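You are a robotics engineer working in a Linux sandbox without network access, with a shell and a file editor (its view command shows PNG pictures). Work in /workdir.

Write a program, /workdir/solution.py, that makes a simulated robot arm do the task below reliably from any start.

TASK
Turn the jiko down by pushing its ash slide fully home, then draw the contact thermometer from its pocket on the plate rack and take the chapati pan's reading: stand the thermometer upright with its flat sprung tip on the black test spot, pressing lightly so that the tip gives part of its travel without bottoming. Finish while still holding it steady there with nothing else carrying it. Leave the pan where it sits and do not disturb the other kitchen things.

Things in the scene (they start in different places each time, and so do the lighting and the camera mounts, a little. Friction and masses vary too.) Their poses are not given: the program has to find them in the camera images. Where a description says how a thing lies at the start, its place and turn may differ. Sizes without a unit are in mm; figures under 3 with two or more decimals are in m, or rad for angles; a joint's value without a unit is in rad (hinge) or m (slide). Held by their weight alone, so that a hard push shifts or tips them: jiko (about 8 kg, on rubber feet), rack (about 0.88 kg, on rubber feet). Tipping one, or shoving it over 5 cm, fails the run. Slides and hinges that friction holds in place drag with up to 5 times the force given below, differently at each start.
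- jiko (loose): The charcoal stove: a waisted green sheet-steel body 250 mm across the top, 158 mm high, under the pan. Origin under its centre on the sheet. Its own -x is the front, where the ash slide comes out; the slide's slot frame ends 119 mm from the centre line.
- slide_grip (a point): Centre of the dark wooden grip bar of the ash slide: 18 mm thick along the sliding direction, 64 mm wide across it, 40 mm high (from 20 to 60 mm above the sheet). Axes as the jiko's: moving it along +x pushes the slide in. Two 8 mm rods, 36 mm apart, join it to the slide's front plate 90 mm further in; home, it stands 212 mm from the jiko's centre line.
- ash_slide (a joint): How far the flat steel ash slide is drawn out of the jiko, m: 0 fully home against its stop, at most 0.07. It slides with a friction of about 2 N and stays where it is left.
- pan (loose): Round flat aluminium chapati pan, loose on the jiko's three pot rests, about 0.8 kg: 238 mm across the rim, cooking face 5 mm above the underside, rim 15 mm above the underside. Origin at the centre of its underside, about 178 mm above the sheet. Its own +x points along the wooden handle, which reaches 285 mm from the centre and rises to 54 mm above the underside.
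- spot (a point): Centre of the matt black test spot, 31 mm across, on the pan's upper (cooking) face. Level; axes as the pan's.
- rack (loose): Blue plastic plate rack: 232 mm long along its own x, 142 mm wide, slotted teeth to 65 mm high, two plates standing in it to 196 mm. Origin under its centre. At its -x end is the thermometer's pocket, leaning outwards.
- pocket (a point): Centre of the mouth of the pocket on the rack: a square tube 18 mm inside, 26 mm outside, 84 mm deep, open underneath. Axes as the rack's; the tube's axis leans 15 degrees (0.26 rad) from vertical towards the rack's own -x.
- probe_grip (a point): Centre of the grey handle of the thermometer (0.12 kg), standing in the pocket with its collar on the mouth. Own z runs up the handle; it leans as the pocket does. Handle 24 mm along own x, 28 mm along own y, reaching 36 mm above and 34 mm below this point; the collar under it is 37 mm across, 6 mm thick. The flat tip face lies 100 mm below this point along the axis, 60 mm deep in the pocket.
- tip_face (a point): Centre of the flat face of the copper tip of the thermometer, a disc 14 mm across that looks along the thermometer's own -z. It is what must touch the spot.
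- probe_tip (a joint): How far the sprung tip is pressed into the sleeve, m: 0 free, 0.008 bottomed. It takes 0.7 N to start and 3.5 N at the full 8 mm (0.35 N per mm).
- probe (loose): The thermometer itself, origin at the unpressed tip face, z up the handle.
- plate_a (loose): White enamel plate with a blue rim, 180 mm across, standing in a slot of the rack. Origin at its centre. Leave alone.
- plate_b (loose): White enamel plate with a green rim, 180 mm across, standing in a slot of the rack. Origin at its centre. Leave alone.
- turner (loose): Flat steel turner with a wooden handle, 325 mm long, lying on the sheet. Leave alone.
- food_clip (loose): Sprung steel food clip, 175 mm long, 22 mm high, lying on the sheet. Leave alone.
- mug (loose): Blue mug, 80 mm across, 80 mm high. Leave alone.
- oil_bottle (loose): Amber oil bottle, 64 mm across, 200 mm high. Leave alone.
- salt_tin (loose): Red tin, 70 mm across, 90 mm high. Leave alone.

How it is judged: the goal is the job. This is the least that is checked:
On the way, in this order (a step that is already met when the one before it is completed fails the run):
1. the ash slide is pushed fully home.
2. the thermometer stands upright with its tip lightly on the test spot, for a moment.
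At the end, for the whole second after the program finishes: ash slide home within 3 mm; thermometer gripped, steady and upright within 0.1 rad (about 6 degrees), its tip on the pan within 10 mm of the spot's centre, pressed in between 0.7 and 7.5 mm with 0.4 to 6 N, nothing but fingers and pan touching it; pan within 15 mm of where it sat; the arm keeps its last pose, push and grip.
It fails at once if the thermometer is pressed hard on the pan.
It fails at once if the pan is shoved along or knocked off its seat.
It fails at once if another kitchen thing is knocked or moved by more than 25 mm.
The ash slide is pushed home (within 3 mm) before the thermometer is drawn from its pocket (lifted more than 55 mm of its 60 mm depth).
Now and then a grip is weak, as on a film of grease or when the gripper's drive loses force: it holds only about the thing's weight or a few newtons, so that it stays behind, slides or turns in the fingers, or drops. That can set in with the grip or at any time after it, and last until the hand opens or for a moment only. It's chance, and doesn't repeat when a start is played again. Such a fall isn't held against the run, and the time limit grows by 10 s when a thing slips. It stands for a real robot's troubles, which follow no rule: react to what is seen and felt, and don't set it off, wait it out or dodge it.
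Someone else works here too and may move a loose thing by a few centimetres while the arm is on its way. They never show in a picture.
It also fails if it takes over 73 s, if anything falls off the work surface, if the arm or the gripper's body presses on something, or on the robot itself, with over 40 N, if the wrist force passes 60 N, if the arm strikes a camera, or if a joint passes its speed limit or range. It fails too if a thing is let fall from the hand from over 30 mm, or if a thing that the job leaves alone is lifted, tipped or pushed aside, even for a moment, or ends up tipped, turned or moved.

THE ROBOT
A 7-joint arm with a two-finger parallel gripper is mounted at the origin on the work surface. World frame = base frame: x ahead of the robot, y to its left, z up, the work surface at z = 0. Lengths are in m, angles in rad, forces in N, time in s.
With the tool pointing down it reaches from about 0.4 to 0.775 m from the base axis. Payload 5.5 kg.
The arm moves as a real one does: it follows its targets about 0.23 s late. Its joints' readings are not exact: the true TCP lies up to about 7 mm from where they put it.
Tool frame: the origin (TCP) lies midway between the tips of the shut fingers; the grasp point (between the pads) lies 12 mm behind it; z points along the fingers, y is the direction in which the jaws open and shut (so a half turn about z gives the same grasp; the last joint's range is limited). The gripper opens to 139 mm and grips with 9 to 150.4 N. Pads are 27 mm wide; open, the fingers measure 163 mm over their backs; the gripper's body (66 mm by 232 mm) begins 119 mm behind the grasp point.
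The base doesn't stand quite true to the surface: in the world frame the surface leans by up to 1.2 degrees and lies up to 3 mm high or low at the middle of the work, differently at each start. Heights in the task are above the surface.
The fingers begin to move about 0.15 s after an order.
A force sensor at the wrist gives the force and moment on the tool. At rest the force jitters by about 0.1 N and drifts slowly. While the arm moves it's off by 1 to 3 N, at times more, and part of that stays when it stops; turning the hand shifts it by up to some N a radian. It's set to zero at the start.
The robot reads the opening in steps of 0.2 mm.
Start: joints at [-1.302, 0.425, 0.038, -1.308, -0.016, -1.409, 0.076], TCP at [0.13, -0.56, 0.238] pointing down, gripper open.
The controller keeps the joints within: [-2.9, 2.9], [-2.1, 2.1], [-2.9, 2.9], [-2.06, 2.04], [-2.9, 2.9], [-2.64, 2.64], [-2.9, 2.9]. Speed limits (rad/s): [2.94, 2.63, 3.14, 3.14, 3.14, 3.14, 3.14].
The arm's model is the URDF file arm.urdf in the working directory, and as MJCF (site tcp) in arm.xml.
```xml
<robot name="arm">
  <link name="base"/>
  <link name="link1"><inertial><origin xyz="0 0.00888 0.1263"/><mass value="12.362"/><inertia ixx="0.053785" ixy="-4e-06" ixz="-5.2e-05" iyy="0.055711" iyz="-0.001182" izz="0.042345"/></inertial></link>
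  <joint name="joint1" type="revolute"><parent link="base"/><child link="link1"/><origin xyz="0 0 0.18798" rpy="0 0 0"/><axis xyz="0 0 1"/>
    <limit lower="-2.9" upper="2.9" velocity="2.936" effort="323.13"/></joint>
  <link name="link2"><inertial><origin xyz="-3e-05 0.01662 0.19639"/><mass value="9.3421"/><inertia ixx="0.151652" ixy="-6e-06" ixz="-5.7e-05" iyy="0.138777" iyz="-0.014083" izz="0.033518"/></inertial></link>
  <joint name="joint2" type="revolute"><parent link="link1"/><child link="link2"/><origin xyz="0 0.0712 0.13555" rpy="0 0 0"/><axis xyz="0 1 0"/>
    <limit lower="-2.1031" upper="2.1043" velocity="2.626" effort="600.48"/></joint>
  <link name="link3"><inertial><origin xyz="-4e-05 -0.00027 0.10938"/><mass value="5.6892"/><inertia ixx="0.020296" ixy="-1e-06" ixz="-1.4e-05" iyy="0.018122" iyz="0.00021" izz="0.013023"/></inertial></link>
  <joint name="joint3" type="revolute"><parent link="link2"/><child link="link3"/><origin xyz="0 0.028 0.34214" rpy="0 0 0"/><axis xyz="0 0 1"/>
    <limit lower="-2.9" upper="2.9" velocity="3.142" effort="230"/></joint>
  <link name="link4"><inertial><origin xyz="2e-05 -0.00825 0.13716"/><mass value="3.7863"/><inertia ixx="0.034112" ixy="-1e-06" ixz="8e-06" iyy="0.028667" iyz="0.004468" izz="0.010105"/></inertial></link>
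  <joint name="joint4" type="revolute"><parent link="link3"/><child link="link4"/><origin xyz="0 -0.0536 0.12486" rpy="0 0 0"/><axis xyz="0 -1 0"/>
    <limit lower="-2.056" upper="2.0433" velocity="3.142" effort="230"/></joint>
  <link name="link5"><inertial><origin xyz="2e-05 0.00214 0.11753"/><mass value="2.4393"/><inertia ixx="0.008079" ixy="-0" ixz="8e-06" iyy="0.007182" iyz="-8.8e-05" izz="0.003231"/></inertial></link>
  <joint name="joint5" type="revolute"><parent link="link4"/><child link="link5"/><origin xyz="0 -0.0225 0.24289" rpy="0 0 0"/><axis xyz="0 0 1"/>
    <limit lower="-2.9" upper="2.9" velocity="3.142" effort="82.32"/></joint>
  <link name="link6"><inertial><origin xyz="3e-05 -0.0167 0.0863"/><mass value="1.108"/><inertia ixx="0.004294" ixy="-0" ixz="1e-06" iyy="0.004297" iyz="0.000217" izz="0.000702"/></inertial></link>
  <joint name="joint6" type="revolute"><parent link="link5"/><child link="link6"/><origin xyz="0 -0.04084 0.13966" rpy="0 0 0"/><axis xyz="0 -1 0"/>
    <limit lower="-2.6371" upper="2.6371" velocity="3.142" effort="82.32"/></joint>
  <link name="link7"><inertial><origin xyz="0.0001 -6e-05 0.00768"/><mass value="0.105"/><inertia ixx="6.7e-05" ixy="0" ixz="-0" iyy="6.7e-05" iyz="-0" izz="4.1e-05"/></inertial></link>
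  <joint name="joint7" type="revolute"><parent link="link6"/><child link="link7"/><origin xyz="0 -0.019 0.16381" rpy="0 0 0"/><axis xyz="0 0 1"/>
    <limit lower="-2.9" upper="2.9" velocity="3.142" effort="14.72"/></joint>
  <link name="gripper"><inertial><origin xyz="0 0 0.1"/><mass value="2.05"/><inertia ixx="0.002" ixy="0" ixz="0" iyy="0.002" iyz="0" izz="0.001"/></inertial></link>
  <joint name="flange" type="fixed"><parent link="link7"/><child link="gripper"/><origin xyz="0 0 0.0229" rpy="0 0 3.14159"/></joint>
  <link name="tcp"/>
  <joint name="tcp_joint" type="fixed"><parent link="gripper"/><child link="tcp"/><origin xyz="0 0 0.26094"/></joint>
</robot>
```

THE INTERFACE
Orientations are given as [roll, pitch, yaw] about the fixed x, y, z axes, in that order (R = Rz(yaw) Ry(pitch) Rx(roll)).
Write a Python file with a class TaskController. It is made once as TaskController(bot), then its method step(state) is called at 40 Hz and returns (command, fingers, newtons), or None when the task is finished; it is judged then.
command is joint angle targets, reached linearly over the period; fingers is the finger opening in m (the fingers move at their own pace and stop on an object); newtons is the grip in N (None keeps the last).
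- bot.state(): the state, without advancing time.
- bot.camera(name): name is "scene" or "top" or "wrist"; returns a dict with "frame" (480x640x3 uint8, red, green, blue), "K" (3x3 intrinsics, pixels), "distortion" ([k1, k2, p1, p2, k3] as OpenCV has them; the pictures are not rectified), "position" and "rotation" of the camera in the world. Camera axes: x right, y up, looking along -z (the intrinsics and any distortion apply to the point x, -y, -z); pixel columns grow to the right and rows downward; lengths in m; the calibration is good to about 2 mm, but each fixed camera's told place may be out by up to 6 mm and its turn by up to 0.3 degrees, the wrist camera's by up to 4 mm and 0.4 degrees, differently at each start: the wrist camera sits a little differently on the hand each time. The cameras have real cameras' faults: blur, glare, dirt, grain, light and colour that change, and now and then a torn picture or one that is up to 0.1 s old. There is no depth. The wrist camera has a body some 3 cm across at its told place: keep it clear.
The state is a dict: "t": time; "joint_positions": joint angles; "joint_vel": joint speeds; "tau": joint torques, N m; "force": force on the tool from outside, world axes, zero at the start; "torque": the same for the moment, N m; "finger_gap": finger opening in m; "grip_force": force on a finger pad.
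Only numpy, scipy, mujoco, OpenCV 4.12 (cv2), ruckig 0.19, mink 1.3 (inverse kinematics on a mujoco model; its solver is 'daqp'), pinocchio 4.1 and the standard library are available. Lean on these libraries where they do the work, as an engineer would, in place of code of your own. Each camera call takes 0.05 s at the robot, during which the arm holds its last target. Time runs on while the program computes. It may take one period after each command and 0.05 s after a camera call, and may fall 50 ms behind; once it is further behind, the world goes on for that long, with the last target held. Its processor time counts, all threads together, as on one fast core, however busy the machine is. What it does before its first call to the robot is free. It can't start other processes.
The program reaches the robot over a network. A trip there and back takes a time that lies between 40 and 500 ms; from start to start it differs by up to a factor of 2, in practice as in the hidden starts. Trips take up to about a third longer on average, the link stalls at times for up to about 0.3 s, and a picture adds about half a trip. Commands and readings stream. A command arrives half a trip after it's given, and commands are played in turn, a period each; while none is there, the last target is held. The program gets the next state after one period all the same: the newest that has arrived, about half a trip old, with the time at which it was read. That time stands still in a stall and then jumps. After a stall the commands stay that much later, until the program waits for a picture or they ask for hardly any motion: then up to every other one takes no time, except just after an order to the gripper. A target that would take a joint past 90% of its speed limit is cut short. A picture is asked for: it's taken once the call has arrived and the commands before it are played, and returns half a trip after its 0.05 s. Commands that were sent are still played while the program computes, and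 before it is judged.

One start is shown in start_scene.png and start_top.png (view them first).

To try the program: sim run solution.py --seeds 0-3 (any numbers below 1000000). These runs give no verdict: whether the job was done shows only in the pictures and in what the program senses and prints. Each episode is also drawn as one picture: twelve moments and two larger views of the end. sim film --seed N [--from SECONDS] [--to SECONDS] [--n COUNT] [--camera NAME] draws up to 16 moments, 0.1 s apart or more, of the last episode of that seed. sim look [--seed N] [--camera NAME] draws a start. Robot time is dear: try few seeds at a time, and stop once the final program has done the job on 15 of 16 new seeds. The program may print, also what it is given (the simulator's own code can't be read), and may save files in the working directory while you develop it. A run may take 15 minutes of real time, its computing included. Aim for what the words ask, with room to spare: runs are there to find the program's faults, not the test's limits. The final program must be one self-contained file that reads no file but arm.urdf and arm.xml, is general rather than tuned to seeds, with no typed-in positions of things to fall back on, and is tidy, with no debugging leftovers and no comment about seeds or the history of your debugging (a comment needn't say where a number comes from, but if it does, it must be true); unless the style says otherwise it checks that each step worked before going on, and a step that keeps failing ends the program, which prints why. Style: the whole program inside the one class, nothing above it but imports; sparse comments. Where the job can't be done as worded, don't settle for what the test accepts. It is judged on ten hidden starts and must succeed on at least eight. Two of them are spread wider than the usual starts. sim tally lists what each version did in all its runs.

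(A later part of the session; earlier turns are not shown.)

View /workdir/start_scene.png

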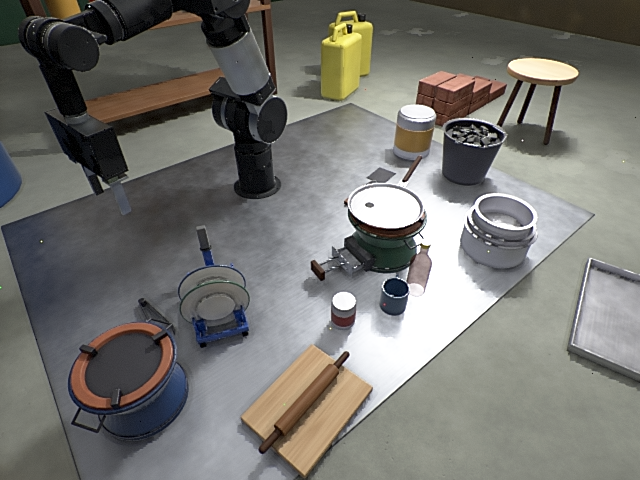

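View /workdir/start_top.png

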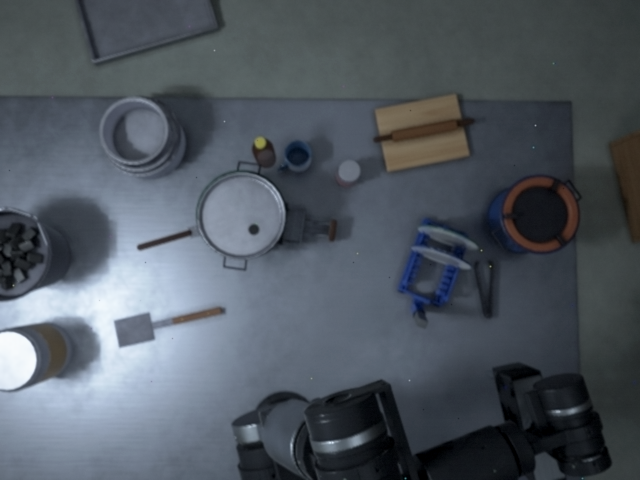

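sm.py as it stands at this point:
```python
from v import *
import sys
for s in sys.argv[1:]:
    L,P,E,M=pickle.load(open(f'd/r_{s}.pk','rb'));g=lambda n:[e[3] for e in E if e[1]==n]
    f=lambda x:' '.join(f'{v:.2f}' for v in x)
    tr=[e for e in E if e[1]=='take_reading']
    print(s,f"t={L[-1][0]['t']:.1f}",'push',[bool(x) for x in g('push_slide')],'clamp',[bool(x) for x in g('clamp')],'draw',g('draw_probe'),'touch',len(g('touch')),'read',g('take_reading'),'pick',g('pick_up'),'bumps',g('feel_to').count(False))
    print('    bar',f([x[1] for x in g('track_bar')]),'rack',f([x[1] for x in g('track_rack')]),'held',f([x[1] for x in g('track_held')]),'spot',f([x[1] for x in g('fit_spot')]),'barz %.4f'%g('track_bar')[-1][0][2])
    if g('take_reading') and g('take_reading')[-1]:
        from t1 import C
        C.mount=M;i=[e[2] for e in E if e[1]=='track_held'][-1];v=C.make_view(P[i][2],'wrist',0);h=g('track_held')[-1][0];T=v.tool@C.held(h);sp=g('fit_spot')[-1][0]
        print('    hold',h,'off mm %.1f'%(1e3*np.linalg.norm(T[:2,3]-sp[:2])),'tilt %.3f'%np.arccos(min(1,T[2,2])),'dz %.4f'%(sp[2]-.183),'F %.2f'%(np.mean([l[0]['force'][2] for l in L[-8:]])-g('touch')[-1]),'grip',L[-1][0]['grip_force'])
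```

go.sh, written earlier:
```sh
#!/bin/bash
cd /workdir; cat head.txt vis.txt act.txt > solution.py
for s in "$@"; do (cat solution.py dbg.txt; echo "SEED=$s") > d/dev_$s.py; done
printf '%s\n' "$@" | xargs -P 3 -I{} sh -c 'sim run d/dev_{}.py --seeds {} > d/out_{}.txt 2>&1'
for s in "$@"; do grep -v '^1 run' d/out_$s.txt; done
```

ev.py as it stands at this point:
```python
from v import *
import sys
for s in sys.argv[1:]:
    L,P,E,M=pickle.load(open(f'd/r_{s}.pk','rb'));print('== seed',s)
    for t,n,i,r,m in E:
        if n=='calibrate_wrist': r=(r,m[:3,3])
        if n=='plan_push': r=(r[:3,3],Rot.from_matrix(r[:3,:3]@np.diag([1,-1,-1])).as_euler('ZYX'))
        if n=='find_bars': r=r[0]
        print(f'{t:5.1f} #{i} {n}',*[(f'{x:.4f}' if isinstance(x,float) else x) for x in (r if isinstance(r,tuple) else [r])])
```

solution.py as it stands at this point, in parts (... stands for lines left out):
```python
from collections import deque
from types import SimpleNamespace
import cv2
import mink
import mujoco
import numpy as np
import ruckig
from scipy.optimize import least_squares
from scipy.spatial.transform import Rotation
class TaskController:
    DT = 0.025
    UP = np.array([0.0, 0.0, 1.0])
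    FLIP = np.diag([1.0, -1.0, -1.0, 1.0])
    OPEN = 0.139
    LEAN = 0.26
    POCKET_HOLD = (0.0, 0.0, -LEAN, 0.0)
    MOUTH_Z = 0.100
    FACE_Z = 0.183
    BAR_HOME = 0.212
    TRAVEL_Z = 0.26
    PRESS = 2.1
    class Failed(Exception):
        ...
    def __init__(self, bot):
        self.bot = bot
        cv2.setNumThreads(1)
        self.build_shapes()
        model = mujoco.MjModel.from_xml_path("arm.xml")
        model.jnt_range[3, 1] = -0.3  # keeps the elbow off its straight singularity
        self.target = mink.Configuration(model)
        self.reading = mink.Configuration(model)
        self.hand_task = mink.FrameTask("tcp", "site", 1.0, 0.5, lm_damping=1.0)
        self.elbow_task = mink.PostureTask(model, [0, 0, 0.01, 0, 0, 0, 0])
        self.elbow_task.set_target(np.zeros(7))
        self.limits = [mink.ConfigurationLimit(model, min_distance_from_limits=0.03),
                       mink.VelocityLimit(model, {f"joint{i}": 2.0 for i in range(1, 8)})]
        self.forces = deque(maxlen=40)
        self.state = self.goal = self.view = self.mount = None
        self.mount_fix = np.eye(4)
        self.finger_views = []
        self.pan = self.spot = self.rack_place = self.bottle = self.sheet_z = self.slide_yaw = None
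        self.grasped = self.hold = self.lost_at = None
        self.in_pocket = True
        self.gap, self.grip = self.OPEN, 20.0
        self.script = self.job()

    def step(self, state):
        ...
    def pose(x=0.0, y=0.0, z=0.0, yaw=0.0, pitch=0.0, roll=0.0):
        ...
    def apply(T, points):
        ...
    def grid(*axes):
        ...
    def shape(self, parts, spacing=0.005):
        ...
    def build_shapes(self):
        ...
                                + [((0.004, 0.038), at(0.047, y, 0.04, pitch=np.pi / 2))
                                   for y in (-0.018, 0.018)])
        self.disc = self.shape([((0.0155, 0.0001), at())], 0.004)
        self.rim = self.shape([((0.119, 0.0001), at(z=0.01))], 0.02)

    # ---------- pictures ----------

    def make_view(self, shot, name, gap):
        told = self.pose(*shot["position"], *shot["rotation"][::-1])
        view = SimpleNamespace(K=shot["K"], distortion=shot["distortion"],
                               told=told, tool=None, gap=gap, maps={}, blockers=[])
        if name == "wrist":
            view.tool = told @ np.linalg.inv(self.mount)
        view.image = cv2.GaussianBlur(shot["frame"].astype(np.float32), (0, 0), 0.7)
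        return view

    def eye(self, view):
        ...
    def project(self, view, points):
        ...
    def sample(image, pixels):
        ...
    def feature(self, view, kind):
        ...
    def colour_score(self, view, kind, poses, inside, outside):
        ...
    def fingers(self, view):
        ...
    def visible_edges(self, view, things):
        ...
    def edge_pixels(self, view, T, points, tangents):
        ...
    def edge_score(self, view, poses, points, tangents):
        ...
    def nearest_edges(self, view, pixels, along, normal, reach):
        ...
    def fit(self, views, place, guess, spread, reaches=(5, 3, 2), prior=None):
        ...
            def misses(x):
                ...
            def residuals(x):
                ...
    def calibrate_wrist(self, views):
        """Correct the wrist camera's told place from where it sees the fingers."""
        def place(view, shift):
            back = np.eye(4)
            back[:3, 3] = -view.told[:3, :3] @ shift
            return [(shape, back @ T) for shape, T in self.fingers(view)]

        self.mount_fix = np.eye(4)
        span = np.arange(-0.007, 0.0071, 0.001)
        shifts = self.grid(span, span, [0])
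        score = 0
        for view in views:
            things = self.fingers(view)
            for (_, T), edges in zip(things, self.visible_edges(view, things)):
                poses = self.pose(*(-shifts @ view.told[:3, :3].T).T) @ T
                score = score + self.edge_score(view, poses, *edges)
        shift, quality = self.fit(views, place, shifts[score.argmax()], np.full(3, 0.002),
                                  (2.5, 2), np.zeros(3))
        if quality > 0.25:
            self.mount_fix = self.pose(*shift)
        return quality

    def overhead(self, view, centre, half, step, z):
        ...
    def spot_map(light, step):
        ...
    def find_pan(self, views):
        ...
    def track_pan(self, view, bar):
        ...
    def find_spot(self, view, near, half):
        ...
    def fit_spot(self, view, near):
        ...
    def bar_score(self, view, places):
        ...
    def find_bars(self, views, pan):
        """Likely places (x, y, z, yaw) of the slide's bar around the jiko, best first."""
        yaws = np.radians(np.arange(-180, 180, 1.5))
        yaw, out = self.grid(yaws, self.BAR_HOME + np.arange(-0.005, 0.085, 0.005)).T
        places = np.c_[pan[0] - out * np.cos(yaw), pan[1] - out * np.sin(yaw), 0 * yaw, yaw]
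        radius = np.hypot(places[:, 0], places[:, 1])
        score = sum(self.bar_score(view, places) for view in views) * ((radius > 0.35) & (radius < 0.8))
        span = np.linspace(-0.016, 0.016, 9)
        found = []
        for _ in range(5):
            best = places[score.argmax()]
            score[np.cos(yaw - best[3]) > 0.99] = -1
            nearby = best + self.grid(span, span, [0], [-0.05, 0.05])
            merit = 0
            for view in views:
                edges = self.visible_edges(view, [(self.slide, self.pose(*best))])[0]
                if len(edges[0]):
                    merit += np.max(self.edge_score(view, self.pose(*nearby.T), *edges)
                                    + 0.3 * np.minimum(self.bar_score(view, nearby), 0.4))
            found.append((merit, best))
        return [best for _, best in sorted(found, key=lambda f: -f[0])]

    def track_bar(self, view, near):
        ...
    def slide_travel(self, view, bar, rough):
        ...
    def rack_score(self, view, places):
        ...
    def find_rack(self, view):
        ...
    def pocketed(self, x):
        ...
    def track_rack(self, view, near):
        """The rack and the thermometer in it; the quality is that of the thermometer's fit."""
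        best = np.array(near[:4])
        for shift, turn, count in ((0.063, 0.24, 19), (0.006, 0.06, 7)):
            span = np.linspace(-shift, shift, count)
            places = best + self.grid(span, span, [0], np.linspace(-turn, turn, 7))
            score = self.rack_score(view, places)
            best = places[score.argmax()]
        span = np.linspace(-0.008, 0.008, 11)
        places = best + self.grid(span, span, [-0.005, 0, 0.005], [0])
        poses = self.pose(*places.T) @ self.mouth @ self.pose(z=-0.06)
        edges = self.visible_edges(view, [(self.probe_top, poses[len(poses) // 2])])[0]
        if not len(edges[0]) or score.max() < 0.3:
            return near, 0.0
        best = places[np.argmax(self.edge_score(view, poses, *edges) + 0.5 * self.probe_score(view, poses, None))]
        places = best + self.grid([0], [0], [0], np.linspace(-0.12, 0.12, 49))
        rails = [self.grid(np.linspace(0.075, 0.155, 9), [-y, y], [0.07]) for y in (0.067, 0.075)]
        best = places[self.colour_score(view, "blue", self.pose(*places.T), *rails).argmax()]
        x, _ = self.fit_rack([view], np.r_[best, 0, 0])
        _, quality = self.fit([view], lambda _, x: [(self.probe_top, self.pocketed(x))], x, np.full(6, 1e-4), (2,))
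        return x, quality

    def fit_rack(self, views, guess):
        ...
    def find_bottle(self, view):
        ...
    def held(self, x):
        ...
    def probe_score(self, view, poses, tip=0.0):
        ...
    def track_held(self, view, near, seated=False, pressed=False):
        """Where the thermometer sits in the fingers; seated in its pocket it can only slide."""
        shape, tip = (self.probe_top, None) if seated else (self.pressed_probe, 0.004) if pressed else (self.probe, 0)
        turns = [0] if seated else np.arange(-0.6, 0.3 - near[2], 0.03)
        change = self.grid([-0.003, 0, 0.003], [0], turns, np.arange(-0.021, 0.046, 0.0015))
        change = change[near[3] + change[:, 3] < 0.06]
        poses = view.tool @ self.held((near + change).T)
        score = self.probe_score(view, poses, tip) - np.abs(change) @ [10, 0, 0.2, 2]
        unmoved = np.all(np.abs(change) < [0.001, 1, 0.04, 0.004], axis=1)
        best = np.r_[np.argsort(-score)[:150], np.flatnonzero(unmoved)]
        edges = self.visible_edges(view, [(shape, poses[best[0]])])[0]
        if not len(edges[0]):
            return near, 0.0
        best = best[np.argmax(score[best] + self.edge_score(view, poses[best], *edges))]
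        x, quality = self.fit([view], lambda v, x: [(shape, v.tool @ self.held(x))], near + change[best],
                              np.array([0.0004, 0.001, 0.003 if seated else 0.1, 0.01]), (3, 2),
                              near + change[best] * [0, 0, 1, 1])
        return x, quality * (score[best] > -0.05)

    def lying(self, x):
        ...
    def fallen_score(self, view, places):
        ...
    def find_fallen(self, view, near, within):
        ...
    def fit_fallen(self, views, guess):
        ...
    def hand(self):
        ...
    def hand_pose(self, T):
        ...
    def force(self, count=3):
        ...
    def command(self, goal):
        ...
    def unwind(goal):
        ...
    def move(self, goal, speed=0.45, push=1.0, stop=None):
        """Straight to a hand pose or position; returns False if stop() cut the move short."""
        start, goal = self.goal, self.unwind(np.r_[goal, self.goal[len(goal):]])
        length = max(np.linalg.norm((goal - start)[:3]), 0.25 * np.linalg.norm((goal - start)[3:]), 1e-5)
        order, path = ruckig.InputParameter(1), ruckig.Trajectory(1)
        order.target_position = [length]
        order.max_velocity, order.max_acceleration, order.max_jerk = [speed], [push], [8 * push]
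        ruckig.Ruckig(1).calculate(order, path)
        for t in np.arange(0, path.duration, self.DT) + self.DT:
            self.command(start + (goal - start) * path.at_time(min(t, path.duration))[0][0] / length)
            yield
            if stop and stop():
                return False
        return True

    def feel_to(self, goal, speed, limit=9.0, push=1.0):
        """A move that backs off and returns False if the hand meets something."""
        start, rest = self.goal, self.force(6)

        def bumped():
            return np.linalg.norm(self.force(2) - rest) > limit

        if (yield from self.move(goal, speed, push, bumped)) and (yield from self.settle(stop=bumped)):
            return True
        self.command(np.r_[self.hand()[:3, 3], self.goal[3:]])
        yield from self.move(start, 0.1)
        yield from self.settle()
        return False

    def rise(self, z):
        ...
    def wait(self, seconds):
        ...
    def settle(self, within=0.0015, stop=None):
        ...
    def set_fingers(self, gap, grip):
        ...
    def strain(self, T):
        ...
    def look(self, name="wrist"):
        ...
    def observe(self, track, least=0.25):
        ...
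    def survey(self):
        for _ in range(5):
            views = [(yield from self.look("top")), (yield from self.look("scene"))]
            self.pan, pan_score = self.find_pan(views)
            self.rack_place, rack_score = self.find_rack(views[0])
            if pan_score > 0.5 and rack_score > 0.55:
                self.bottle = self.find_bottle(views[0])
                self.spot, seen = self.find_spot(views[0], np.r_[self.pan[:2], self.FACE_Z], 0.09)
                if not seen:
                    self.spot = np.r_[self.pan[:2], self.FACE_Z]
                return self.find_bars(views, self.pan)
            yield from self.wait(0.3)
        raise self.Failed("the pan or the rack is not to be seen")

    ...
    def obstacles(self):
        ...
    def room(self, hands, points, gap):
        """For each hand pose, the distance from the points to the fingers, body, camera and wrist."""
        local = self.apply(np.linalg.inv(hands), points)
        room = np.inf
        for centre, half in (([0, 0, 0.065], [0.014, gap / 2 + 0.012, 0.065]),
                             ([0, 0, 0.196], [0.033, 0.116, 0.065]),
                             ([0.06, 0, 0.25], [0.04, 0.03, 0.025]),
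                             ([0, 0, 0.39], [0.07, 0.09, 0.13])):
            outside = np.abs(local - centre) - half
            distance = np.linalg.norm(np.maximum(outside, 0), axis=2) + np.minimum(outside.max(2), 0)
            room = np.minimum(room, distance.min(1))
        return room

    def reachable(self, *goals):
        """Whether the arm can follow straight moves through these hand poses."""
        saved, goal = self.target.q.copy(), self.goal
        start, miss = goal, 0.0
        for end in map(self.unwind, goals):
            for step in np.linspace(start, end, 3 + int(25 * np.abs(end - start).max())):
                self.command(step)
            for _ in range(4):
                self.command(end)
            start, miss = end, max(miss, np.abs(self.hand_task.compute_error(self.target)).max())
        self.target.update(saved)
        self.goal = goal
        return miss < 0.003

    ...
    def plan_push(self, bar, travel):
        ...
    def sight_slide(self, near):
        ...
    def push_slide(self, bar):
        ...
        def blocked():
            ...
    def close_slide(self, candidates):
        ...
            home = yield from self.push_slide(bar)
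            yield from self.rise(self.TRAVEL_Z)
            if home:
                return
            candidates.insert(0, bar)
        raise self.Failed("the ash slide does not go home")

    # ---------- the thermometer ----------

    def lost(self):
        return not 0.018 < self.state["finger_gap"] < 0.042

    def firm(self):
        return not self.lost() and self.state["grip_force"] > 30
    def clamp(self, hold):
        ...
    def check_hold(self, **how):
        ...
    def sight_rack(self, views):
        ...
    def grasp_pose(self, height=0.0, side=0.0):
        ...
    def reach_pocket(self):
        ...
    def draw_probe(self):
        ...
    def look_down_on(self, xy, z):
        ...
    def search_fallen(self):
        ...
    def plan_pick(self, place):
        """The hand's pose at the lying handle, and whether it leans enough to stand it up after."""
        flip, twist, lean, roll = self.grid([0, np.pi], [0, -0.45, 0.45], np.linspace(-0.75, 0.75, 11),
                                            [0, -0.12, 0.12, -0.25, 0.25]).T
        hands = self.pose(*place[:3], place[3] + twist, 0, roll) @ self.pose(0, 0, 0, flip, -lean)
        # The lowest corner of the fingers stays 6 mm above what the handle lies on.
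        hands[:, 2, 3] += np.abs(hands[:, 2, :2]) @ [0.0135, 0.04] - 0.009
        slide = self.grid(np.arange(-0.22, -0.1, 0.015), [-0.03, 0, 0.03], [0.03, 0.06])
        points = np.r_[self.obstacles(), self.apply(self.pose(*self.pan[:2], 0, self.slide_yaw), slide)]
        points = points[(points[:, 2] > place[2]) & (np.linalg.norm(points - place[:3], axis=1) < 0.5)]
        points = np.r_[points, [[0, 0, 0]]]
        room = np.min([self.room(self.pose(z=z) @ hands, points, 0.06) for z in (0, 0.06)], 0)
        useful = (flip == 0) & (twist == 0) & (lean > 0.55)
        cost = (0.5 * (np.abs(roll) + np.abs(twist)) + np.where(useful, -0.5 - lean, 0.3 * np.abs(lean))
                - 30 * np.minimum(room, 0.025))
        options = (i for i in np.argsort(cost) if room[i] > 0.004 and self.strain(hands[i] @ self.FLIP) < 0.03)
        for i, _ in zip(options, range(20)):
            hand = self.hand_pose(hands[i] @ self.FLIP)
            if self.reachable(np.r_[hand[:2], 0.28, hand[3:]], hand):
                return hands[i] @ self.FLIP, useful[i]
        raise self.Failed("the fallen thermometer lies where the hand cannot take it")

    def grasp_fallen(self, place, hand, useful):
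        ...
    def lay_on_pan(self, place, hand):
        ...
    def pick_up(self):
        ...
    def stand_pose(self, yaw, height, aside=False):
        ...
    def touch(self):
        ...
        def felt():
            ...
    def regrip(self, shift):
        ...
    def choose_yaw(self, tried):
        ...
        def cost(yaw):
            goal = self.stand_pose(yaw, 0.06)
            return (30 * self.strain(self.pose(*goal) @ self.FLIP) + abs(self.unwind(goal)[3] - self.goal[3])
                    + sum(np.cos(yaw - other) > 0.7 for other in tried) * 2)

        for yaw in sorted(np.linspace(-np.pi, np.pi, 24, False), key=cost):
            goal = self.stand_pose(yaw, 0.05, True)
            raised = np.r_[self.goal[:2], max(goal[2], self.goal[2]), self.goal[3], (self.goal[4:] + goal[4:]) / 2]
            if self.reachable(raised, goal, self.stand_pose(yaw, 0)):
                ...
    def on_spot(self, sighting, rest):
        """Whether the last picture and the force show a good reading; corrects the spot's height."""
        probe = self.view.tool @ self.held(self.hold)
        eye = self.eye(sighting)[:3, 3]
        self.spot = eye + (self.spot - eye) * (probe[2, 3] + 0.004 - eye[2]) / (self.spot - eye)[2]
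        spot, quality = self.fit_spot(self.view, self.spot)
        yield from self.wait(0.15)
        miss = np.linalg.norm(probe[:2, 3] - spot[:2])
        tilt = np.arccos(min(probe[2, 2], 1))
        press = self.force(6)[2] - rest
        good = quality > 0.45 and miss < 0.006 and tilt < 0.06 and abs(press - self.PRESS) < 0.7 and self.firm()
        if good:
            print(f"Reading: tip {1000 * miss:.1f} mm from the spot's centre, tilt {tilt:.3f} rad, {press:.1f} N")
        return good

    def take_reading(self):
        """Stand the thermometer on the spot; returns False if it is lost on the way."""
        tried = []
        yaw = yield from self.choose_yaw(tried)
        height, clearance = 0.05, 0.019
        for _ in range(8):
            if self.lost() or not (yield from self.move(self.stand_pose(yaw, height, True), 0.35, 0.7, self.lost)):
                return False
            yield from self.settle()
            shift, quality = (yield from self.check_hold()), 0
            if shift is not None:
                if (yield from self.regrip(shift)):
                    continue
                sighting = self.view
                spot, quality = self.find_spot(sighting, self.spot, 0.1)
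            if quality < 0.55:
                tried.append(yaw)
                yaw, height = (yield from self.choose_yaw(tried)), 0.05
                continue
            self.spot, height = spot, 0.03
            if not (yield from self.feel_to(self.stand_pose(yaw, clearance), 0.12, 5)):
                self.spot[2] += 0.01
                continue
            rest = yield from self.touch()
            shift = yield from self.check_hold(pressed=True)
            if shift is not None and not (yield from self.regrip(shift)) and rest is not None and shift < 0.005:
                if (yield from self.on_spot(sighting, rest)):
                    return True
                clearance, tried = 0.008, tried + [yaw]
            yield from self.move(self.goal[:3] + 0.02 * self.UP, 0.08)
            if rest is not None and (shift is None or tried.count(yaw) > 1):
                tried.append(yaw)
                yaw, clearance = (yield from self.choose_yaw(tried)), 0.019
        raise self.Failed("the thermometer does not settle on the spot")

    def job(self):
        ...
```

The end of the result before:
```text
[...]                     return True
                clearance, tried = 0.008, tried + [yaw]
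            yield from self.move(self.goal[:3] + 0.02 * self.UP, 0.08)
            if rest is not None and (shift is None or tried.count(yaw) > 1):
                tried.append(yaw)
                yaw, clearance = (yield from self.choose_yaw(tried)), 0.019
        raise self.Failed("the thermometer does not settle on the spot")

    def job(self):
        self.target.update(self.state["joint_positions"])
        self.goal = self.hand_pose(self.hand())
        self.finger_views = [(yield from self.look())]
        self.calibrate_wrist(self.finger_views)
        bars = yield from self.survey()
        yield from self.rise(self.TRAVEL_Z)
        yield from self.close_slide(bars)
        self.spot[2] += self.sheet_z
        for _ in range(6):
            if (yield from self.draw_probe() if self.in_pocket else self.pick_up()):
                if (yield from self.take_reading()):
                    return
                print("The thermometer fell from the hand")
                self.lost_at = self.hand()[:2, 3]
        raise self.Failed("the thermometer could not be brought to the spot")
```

```bash
cd /workdir; python3 - <<'E'
s=open('act.txt').read()
s=s.replace("            for step in np.linspace(start, end, 3 + int(25 * np.abs(end - start).max())):","            steps = 60 * np.linalg.norm((end - start)[:3]) + 25 * np.abs(end - start)[3:].max()\n            for step in np.linspace(start, end, 3 + int(steps)):")
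s=s.replace("        points = np.r_[points, [[0, 0, 0]]]\n","").replace("distance.min(1))","distance.min(1, initial=1))")
s=s.replace("        for _ in range(5):\n            views = [(yield","        for least in (0.6, 0.55, 0.5, 0.4, 0.35):\n            views = [(yield").replace("if pan_score > 0.5 and rack_score > 0.55:","if min(pan_score, rack_score) > least:")
s=s.replace("push=1.0","accel=1.0").replace("[push], [8 * push]","[accel], [8 * accel]").replace("speed, push, bumped","speed, accel, bumped")
s=s.replace('''            raised = np.r_[self.goal[:2], max(goal[2], self.goal[2]), self.goal[3], (self.goal[4:] + goal[4:]) / 2]
''','''            lean = (self.goal[4:] + goal[4:]) / 2
            raised = np.r_[self.goal[:2], max(goal[2], self.goal[2]), self.goal[3], lean]
''').replace('''        good = quality > 0.45 and miss < 0.006 and tilt < 0.06 and abs(press - self.PRESS) < 0.7 and self.firm()
''','''        good = (quality > 0.45 and miss < 0.006 and tilt < 0.06
                and abs(press - self.PRESS) < 0.7 and self.firm())
''').replace('''            print(f"Reading: tip {1000 * miss:.1f} mm from the spot's centre, tilt {tilt:.3f} rad, {press:.1f} N")''','''            print(f"Reading taken: {1000 * miss:.1f} mm off centre, tilt {tilt:.3f} rad, {press:.1f} N")''')
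s=s.replace('''            if self.lost() or not (yield from self.move(self.stand_pose(yaw, height, True), 0.35, 0.7, self.lost)):
''','''            aside = self.stand_pose(yaw, height, True)
            if self.lost() or not (yield from self.move(aside, 0.35, 0.7, self.lost)):
''')
s=s.replace("    # ---------- the thermometer ----------","    # ---------- drawing the thermometer ----------")
open('act.txt','w').write(s)
s=open('vis.txt').read()
s=s.replace("        self.mount_fix = np.eye(4)\n        span","        earlier, self.mount_fix = self.mount_fix, np.eye(4)\n        span").replace('''        if quality > 0.25:
            self.mount_fix = self.pose(*shift)
        return quality
''','''        self.mount_fix = self.pose(*shift) if quality > 0.25 else earlier
''')
s=s.replace('''        shape, tip = (self.probe_top, None) if seated else (self.pressed_probe, 0.004) if pressed else (self.probe, 0)
''','''        shape, tip = (self.pressed_probe, 0.004) if pressed else (self.probe, 0.0)
        if seated:
            shape, tip = self.probe_top, None
''')
s=s.replace('''        best = places[np.argmax(self.edge_score(view, poses, *edges) + 0.5 * self.probe_score(view, poses, None))]
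''','''        score = self.edge_score(view, poses, *edges) + 0.5 * self.probe_score(view, poses, None)
        best = places[score.argmax()]
''').replace('''lambda _, x: [(self.probe_top, self.pocketed(x))], x, np.full(6, 1e-4), (2,))''','''lambda _, x: [(self.probe_top, self.pocketed(x))],
                              x, np.full(6, 1e-4), (2,))''')
open('vis.txt','w').write(s)
d=open('dbg.txt').read()
d=d.replace("    def make_view","""    def close_slide(s,c):
        if SEED in (25,26):
            sg=1 if SEED==25 else -1;c=[x+sg*np.array([.03,.03,0,.08]) for x in c]
        yield from super().close_slide(c)
        if SEED in (25,26): s.rack_place=s.rack_place+sg*np.array([.03,-.03,0,.12,0,0]);s.spot=s.spot+sg*np.array([.03,.03,0])
    def make_view""")
open('dbg.txt','w').write(d)
E
sed -i "s/if n=='calibrate_wrist': r=(r,m\[:3,3\])/if n=='calibrate_wrist': r=m[:3,3]/" ev.py
./go.sh 24 25 26 27:-5 28:3.3 | grep -v drawn; python3 sm.py 24 25 26 27 28
```

```text
seed 24: ran (53.72 s, 0.57 s of it while the program computed)
  peaks (forces smoothed over 0.04 s; joint_speed as a share of its limit): {'wrist_N': 22.3, 'joint_speed': 0.33}
  printed:
    Reading taken: 2.3 mm off centre, tilt 0.003 rad, 2.2 N
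seed 25: ran (38.83 s, 0.39 s of it while the program computed)
  peaks (forces smoothed over 0.04 s; joint_speed as a share of its limit): {'wrist_N': 24.82, 'joint_speed': 0.38}
  printed:
    Reading taken: 2.6 mm off centre, tilt 0.004 rad, 2.0 N
seed 26: ran (37.18 s, 0.42 s of it while the program computed)
  peaks (forces smoothed over 0.04 s; joint_speed as a share of its limit): {'wrist_N': 30.87, 'joint_speed': 0.36}
  printed:
    Reading taken: 1.1 mm off centre, tilt 0.005 rad, 2.3 N
seed 27: stopped at 73.00 s: out of time (73.0 s, 0.5 s of it while the program computed)
  peaks (forces smoothed over 0.04 s; joint_speed as a share of its limit): {'wrist_N': 21.14, 'joint_speed': 0.63}
  printed:
    The thermometer slipped on the pan
    The thermometer fell from the hand
seed 28: stopped at 83.00 s: out of time (83.0 s, 0.97 s of it while the program computed)
  peaks (forces smoothed over 0.04 s; joint_speed as a share of its limit): {'wrist_N': 53.07, 'joint_speed': 0.5}
  printed:
    The thermometer slipped on the pan
    The thermometer fell from the hand
24 t=51.7 push [True] clamp [True] draw [True] touch 2 read [True] pick [] bumps 0
    bar 0.64 0.62 0.57 rack 0.80 0.75 0.70 held 0.54 0.00 0.00 0.36 0.46 0.00 0.00 0.00 0.58 0.49 spot 0.99 0.99 0.99 0.95 barz 0.0009
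    hold [-0.     -0.0001 -0.2784 -0.0027] off mm 2.3 tilt 0.003 dz 0.0084 F 2.20 grip 49.81677230447531
25 t=36.9 push [True] clamp [True] draw [True] touch 1 read [True] pick [] bumps 0
    bar 0.53 0.52 0.49 rack 0.74 0.74 0.72 held 0.52 0.59 0.60 spot 0.99 0.99 0.99 barz -0.0005
    hold [ 0.      0.0008 -0.2545  0.0015] off mm 2.6 tilt 0.004 dz -0.0033 F 2.05 grip 49.91317937616259
26 t=35.4 push [True] clamp [True] draw [True] touch 1 read [True] pick [] bumps 0
    bar 0.60 0.52 0.40 rack 0.77 0.73 0.67 held 0.52 0.58 0.62 spot 0.99 0.99 0.99 barz -0.0047
    hold [ 0.      0.0008 -0.2757 -0.0045] off mm 1.1 tilt 0.005 dz -0.0033 F 2.30 grip 49.923125366913155
27 t=72.9 push [True] clamp [True, False, True] draw [True] touch 3 read [False] pick [np.True_] bumps 0
    bar 0.62 0.52 0.52 rack 0.71 0.73 0.75 held 0.49 0.60 0.49 0.55 0.48 0.35 0.28 0.49 spot 0.99 0.99 0.99 0.98 0.99 0.99 barz -0.0017
28 t=82.9 push [True] clamp [True, False] draw [True, False] touch 1 read [False] pick [False] bumps 2
    bar 0.59 0.46 0.36 rack 0.72 0.67 0.67 0.29 0.29 0.31 0.27 0.17 0.25 held 0.40 0.28 0.29 0.27 0.36 spot 0.99 0.97 0.97 0.97 barz -0.0009
```

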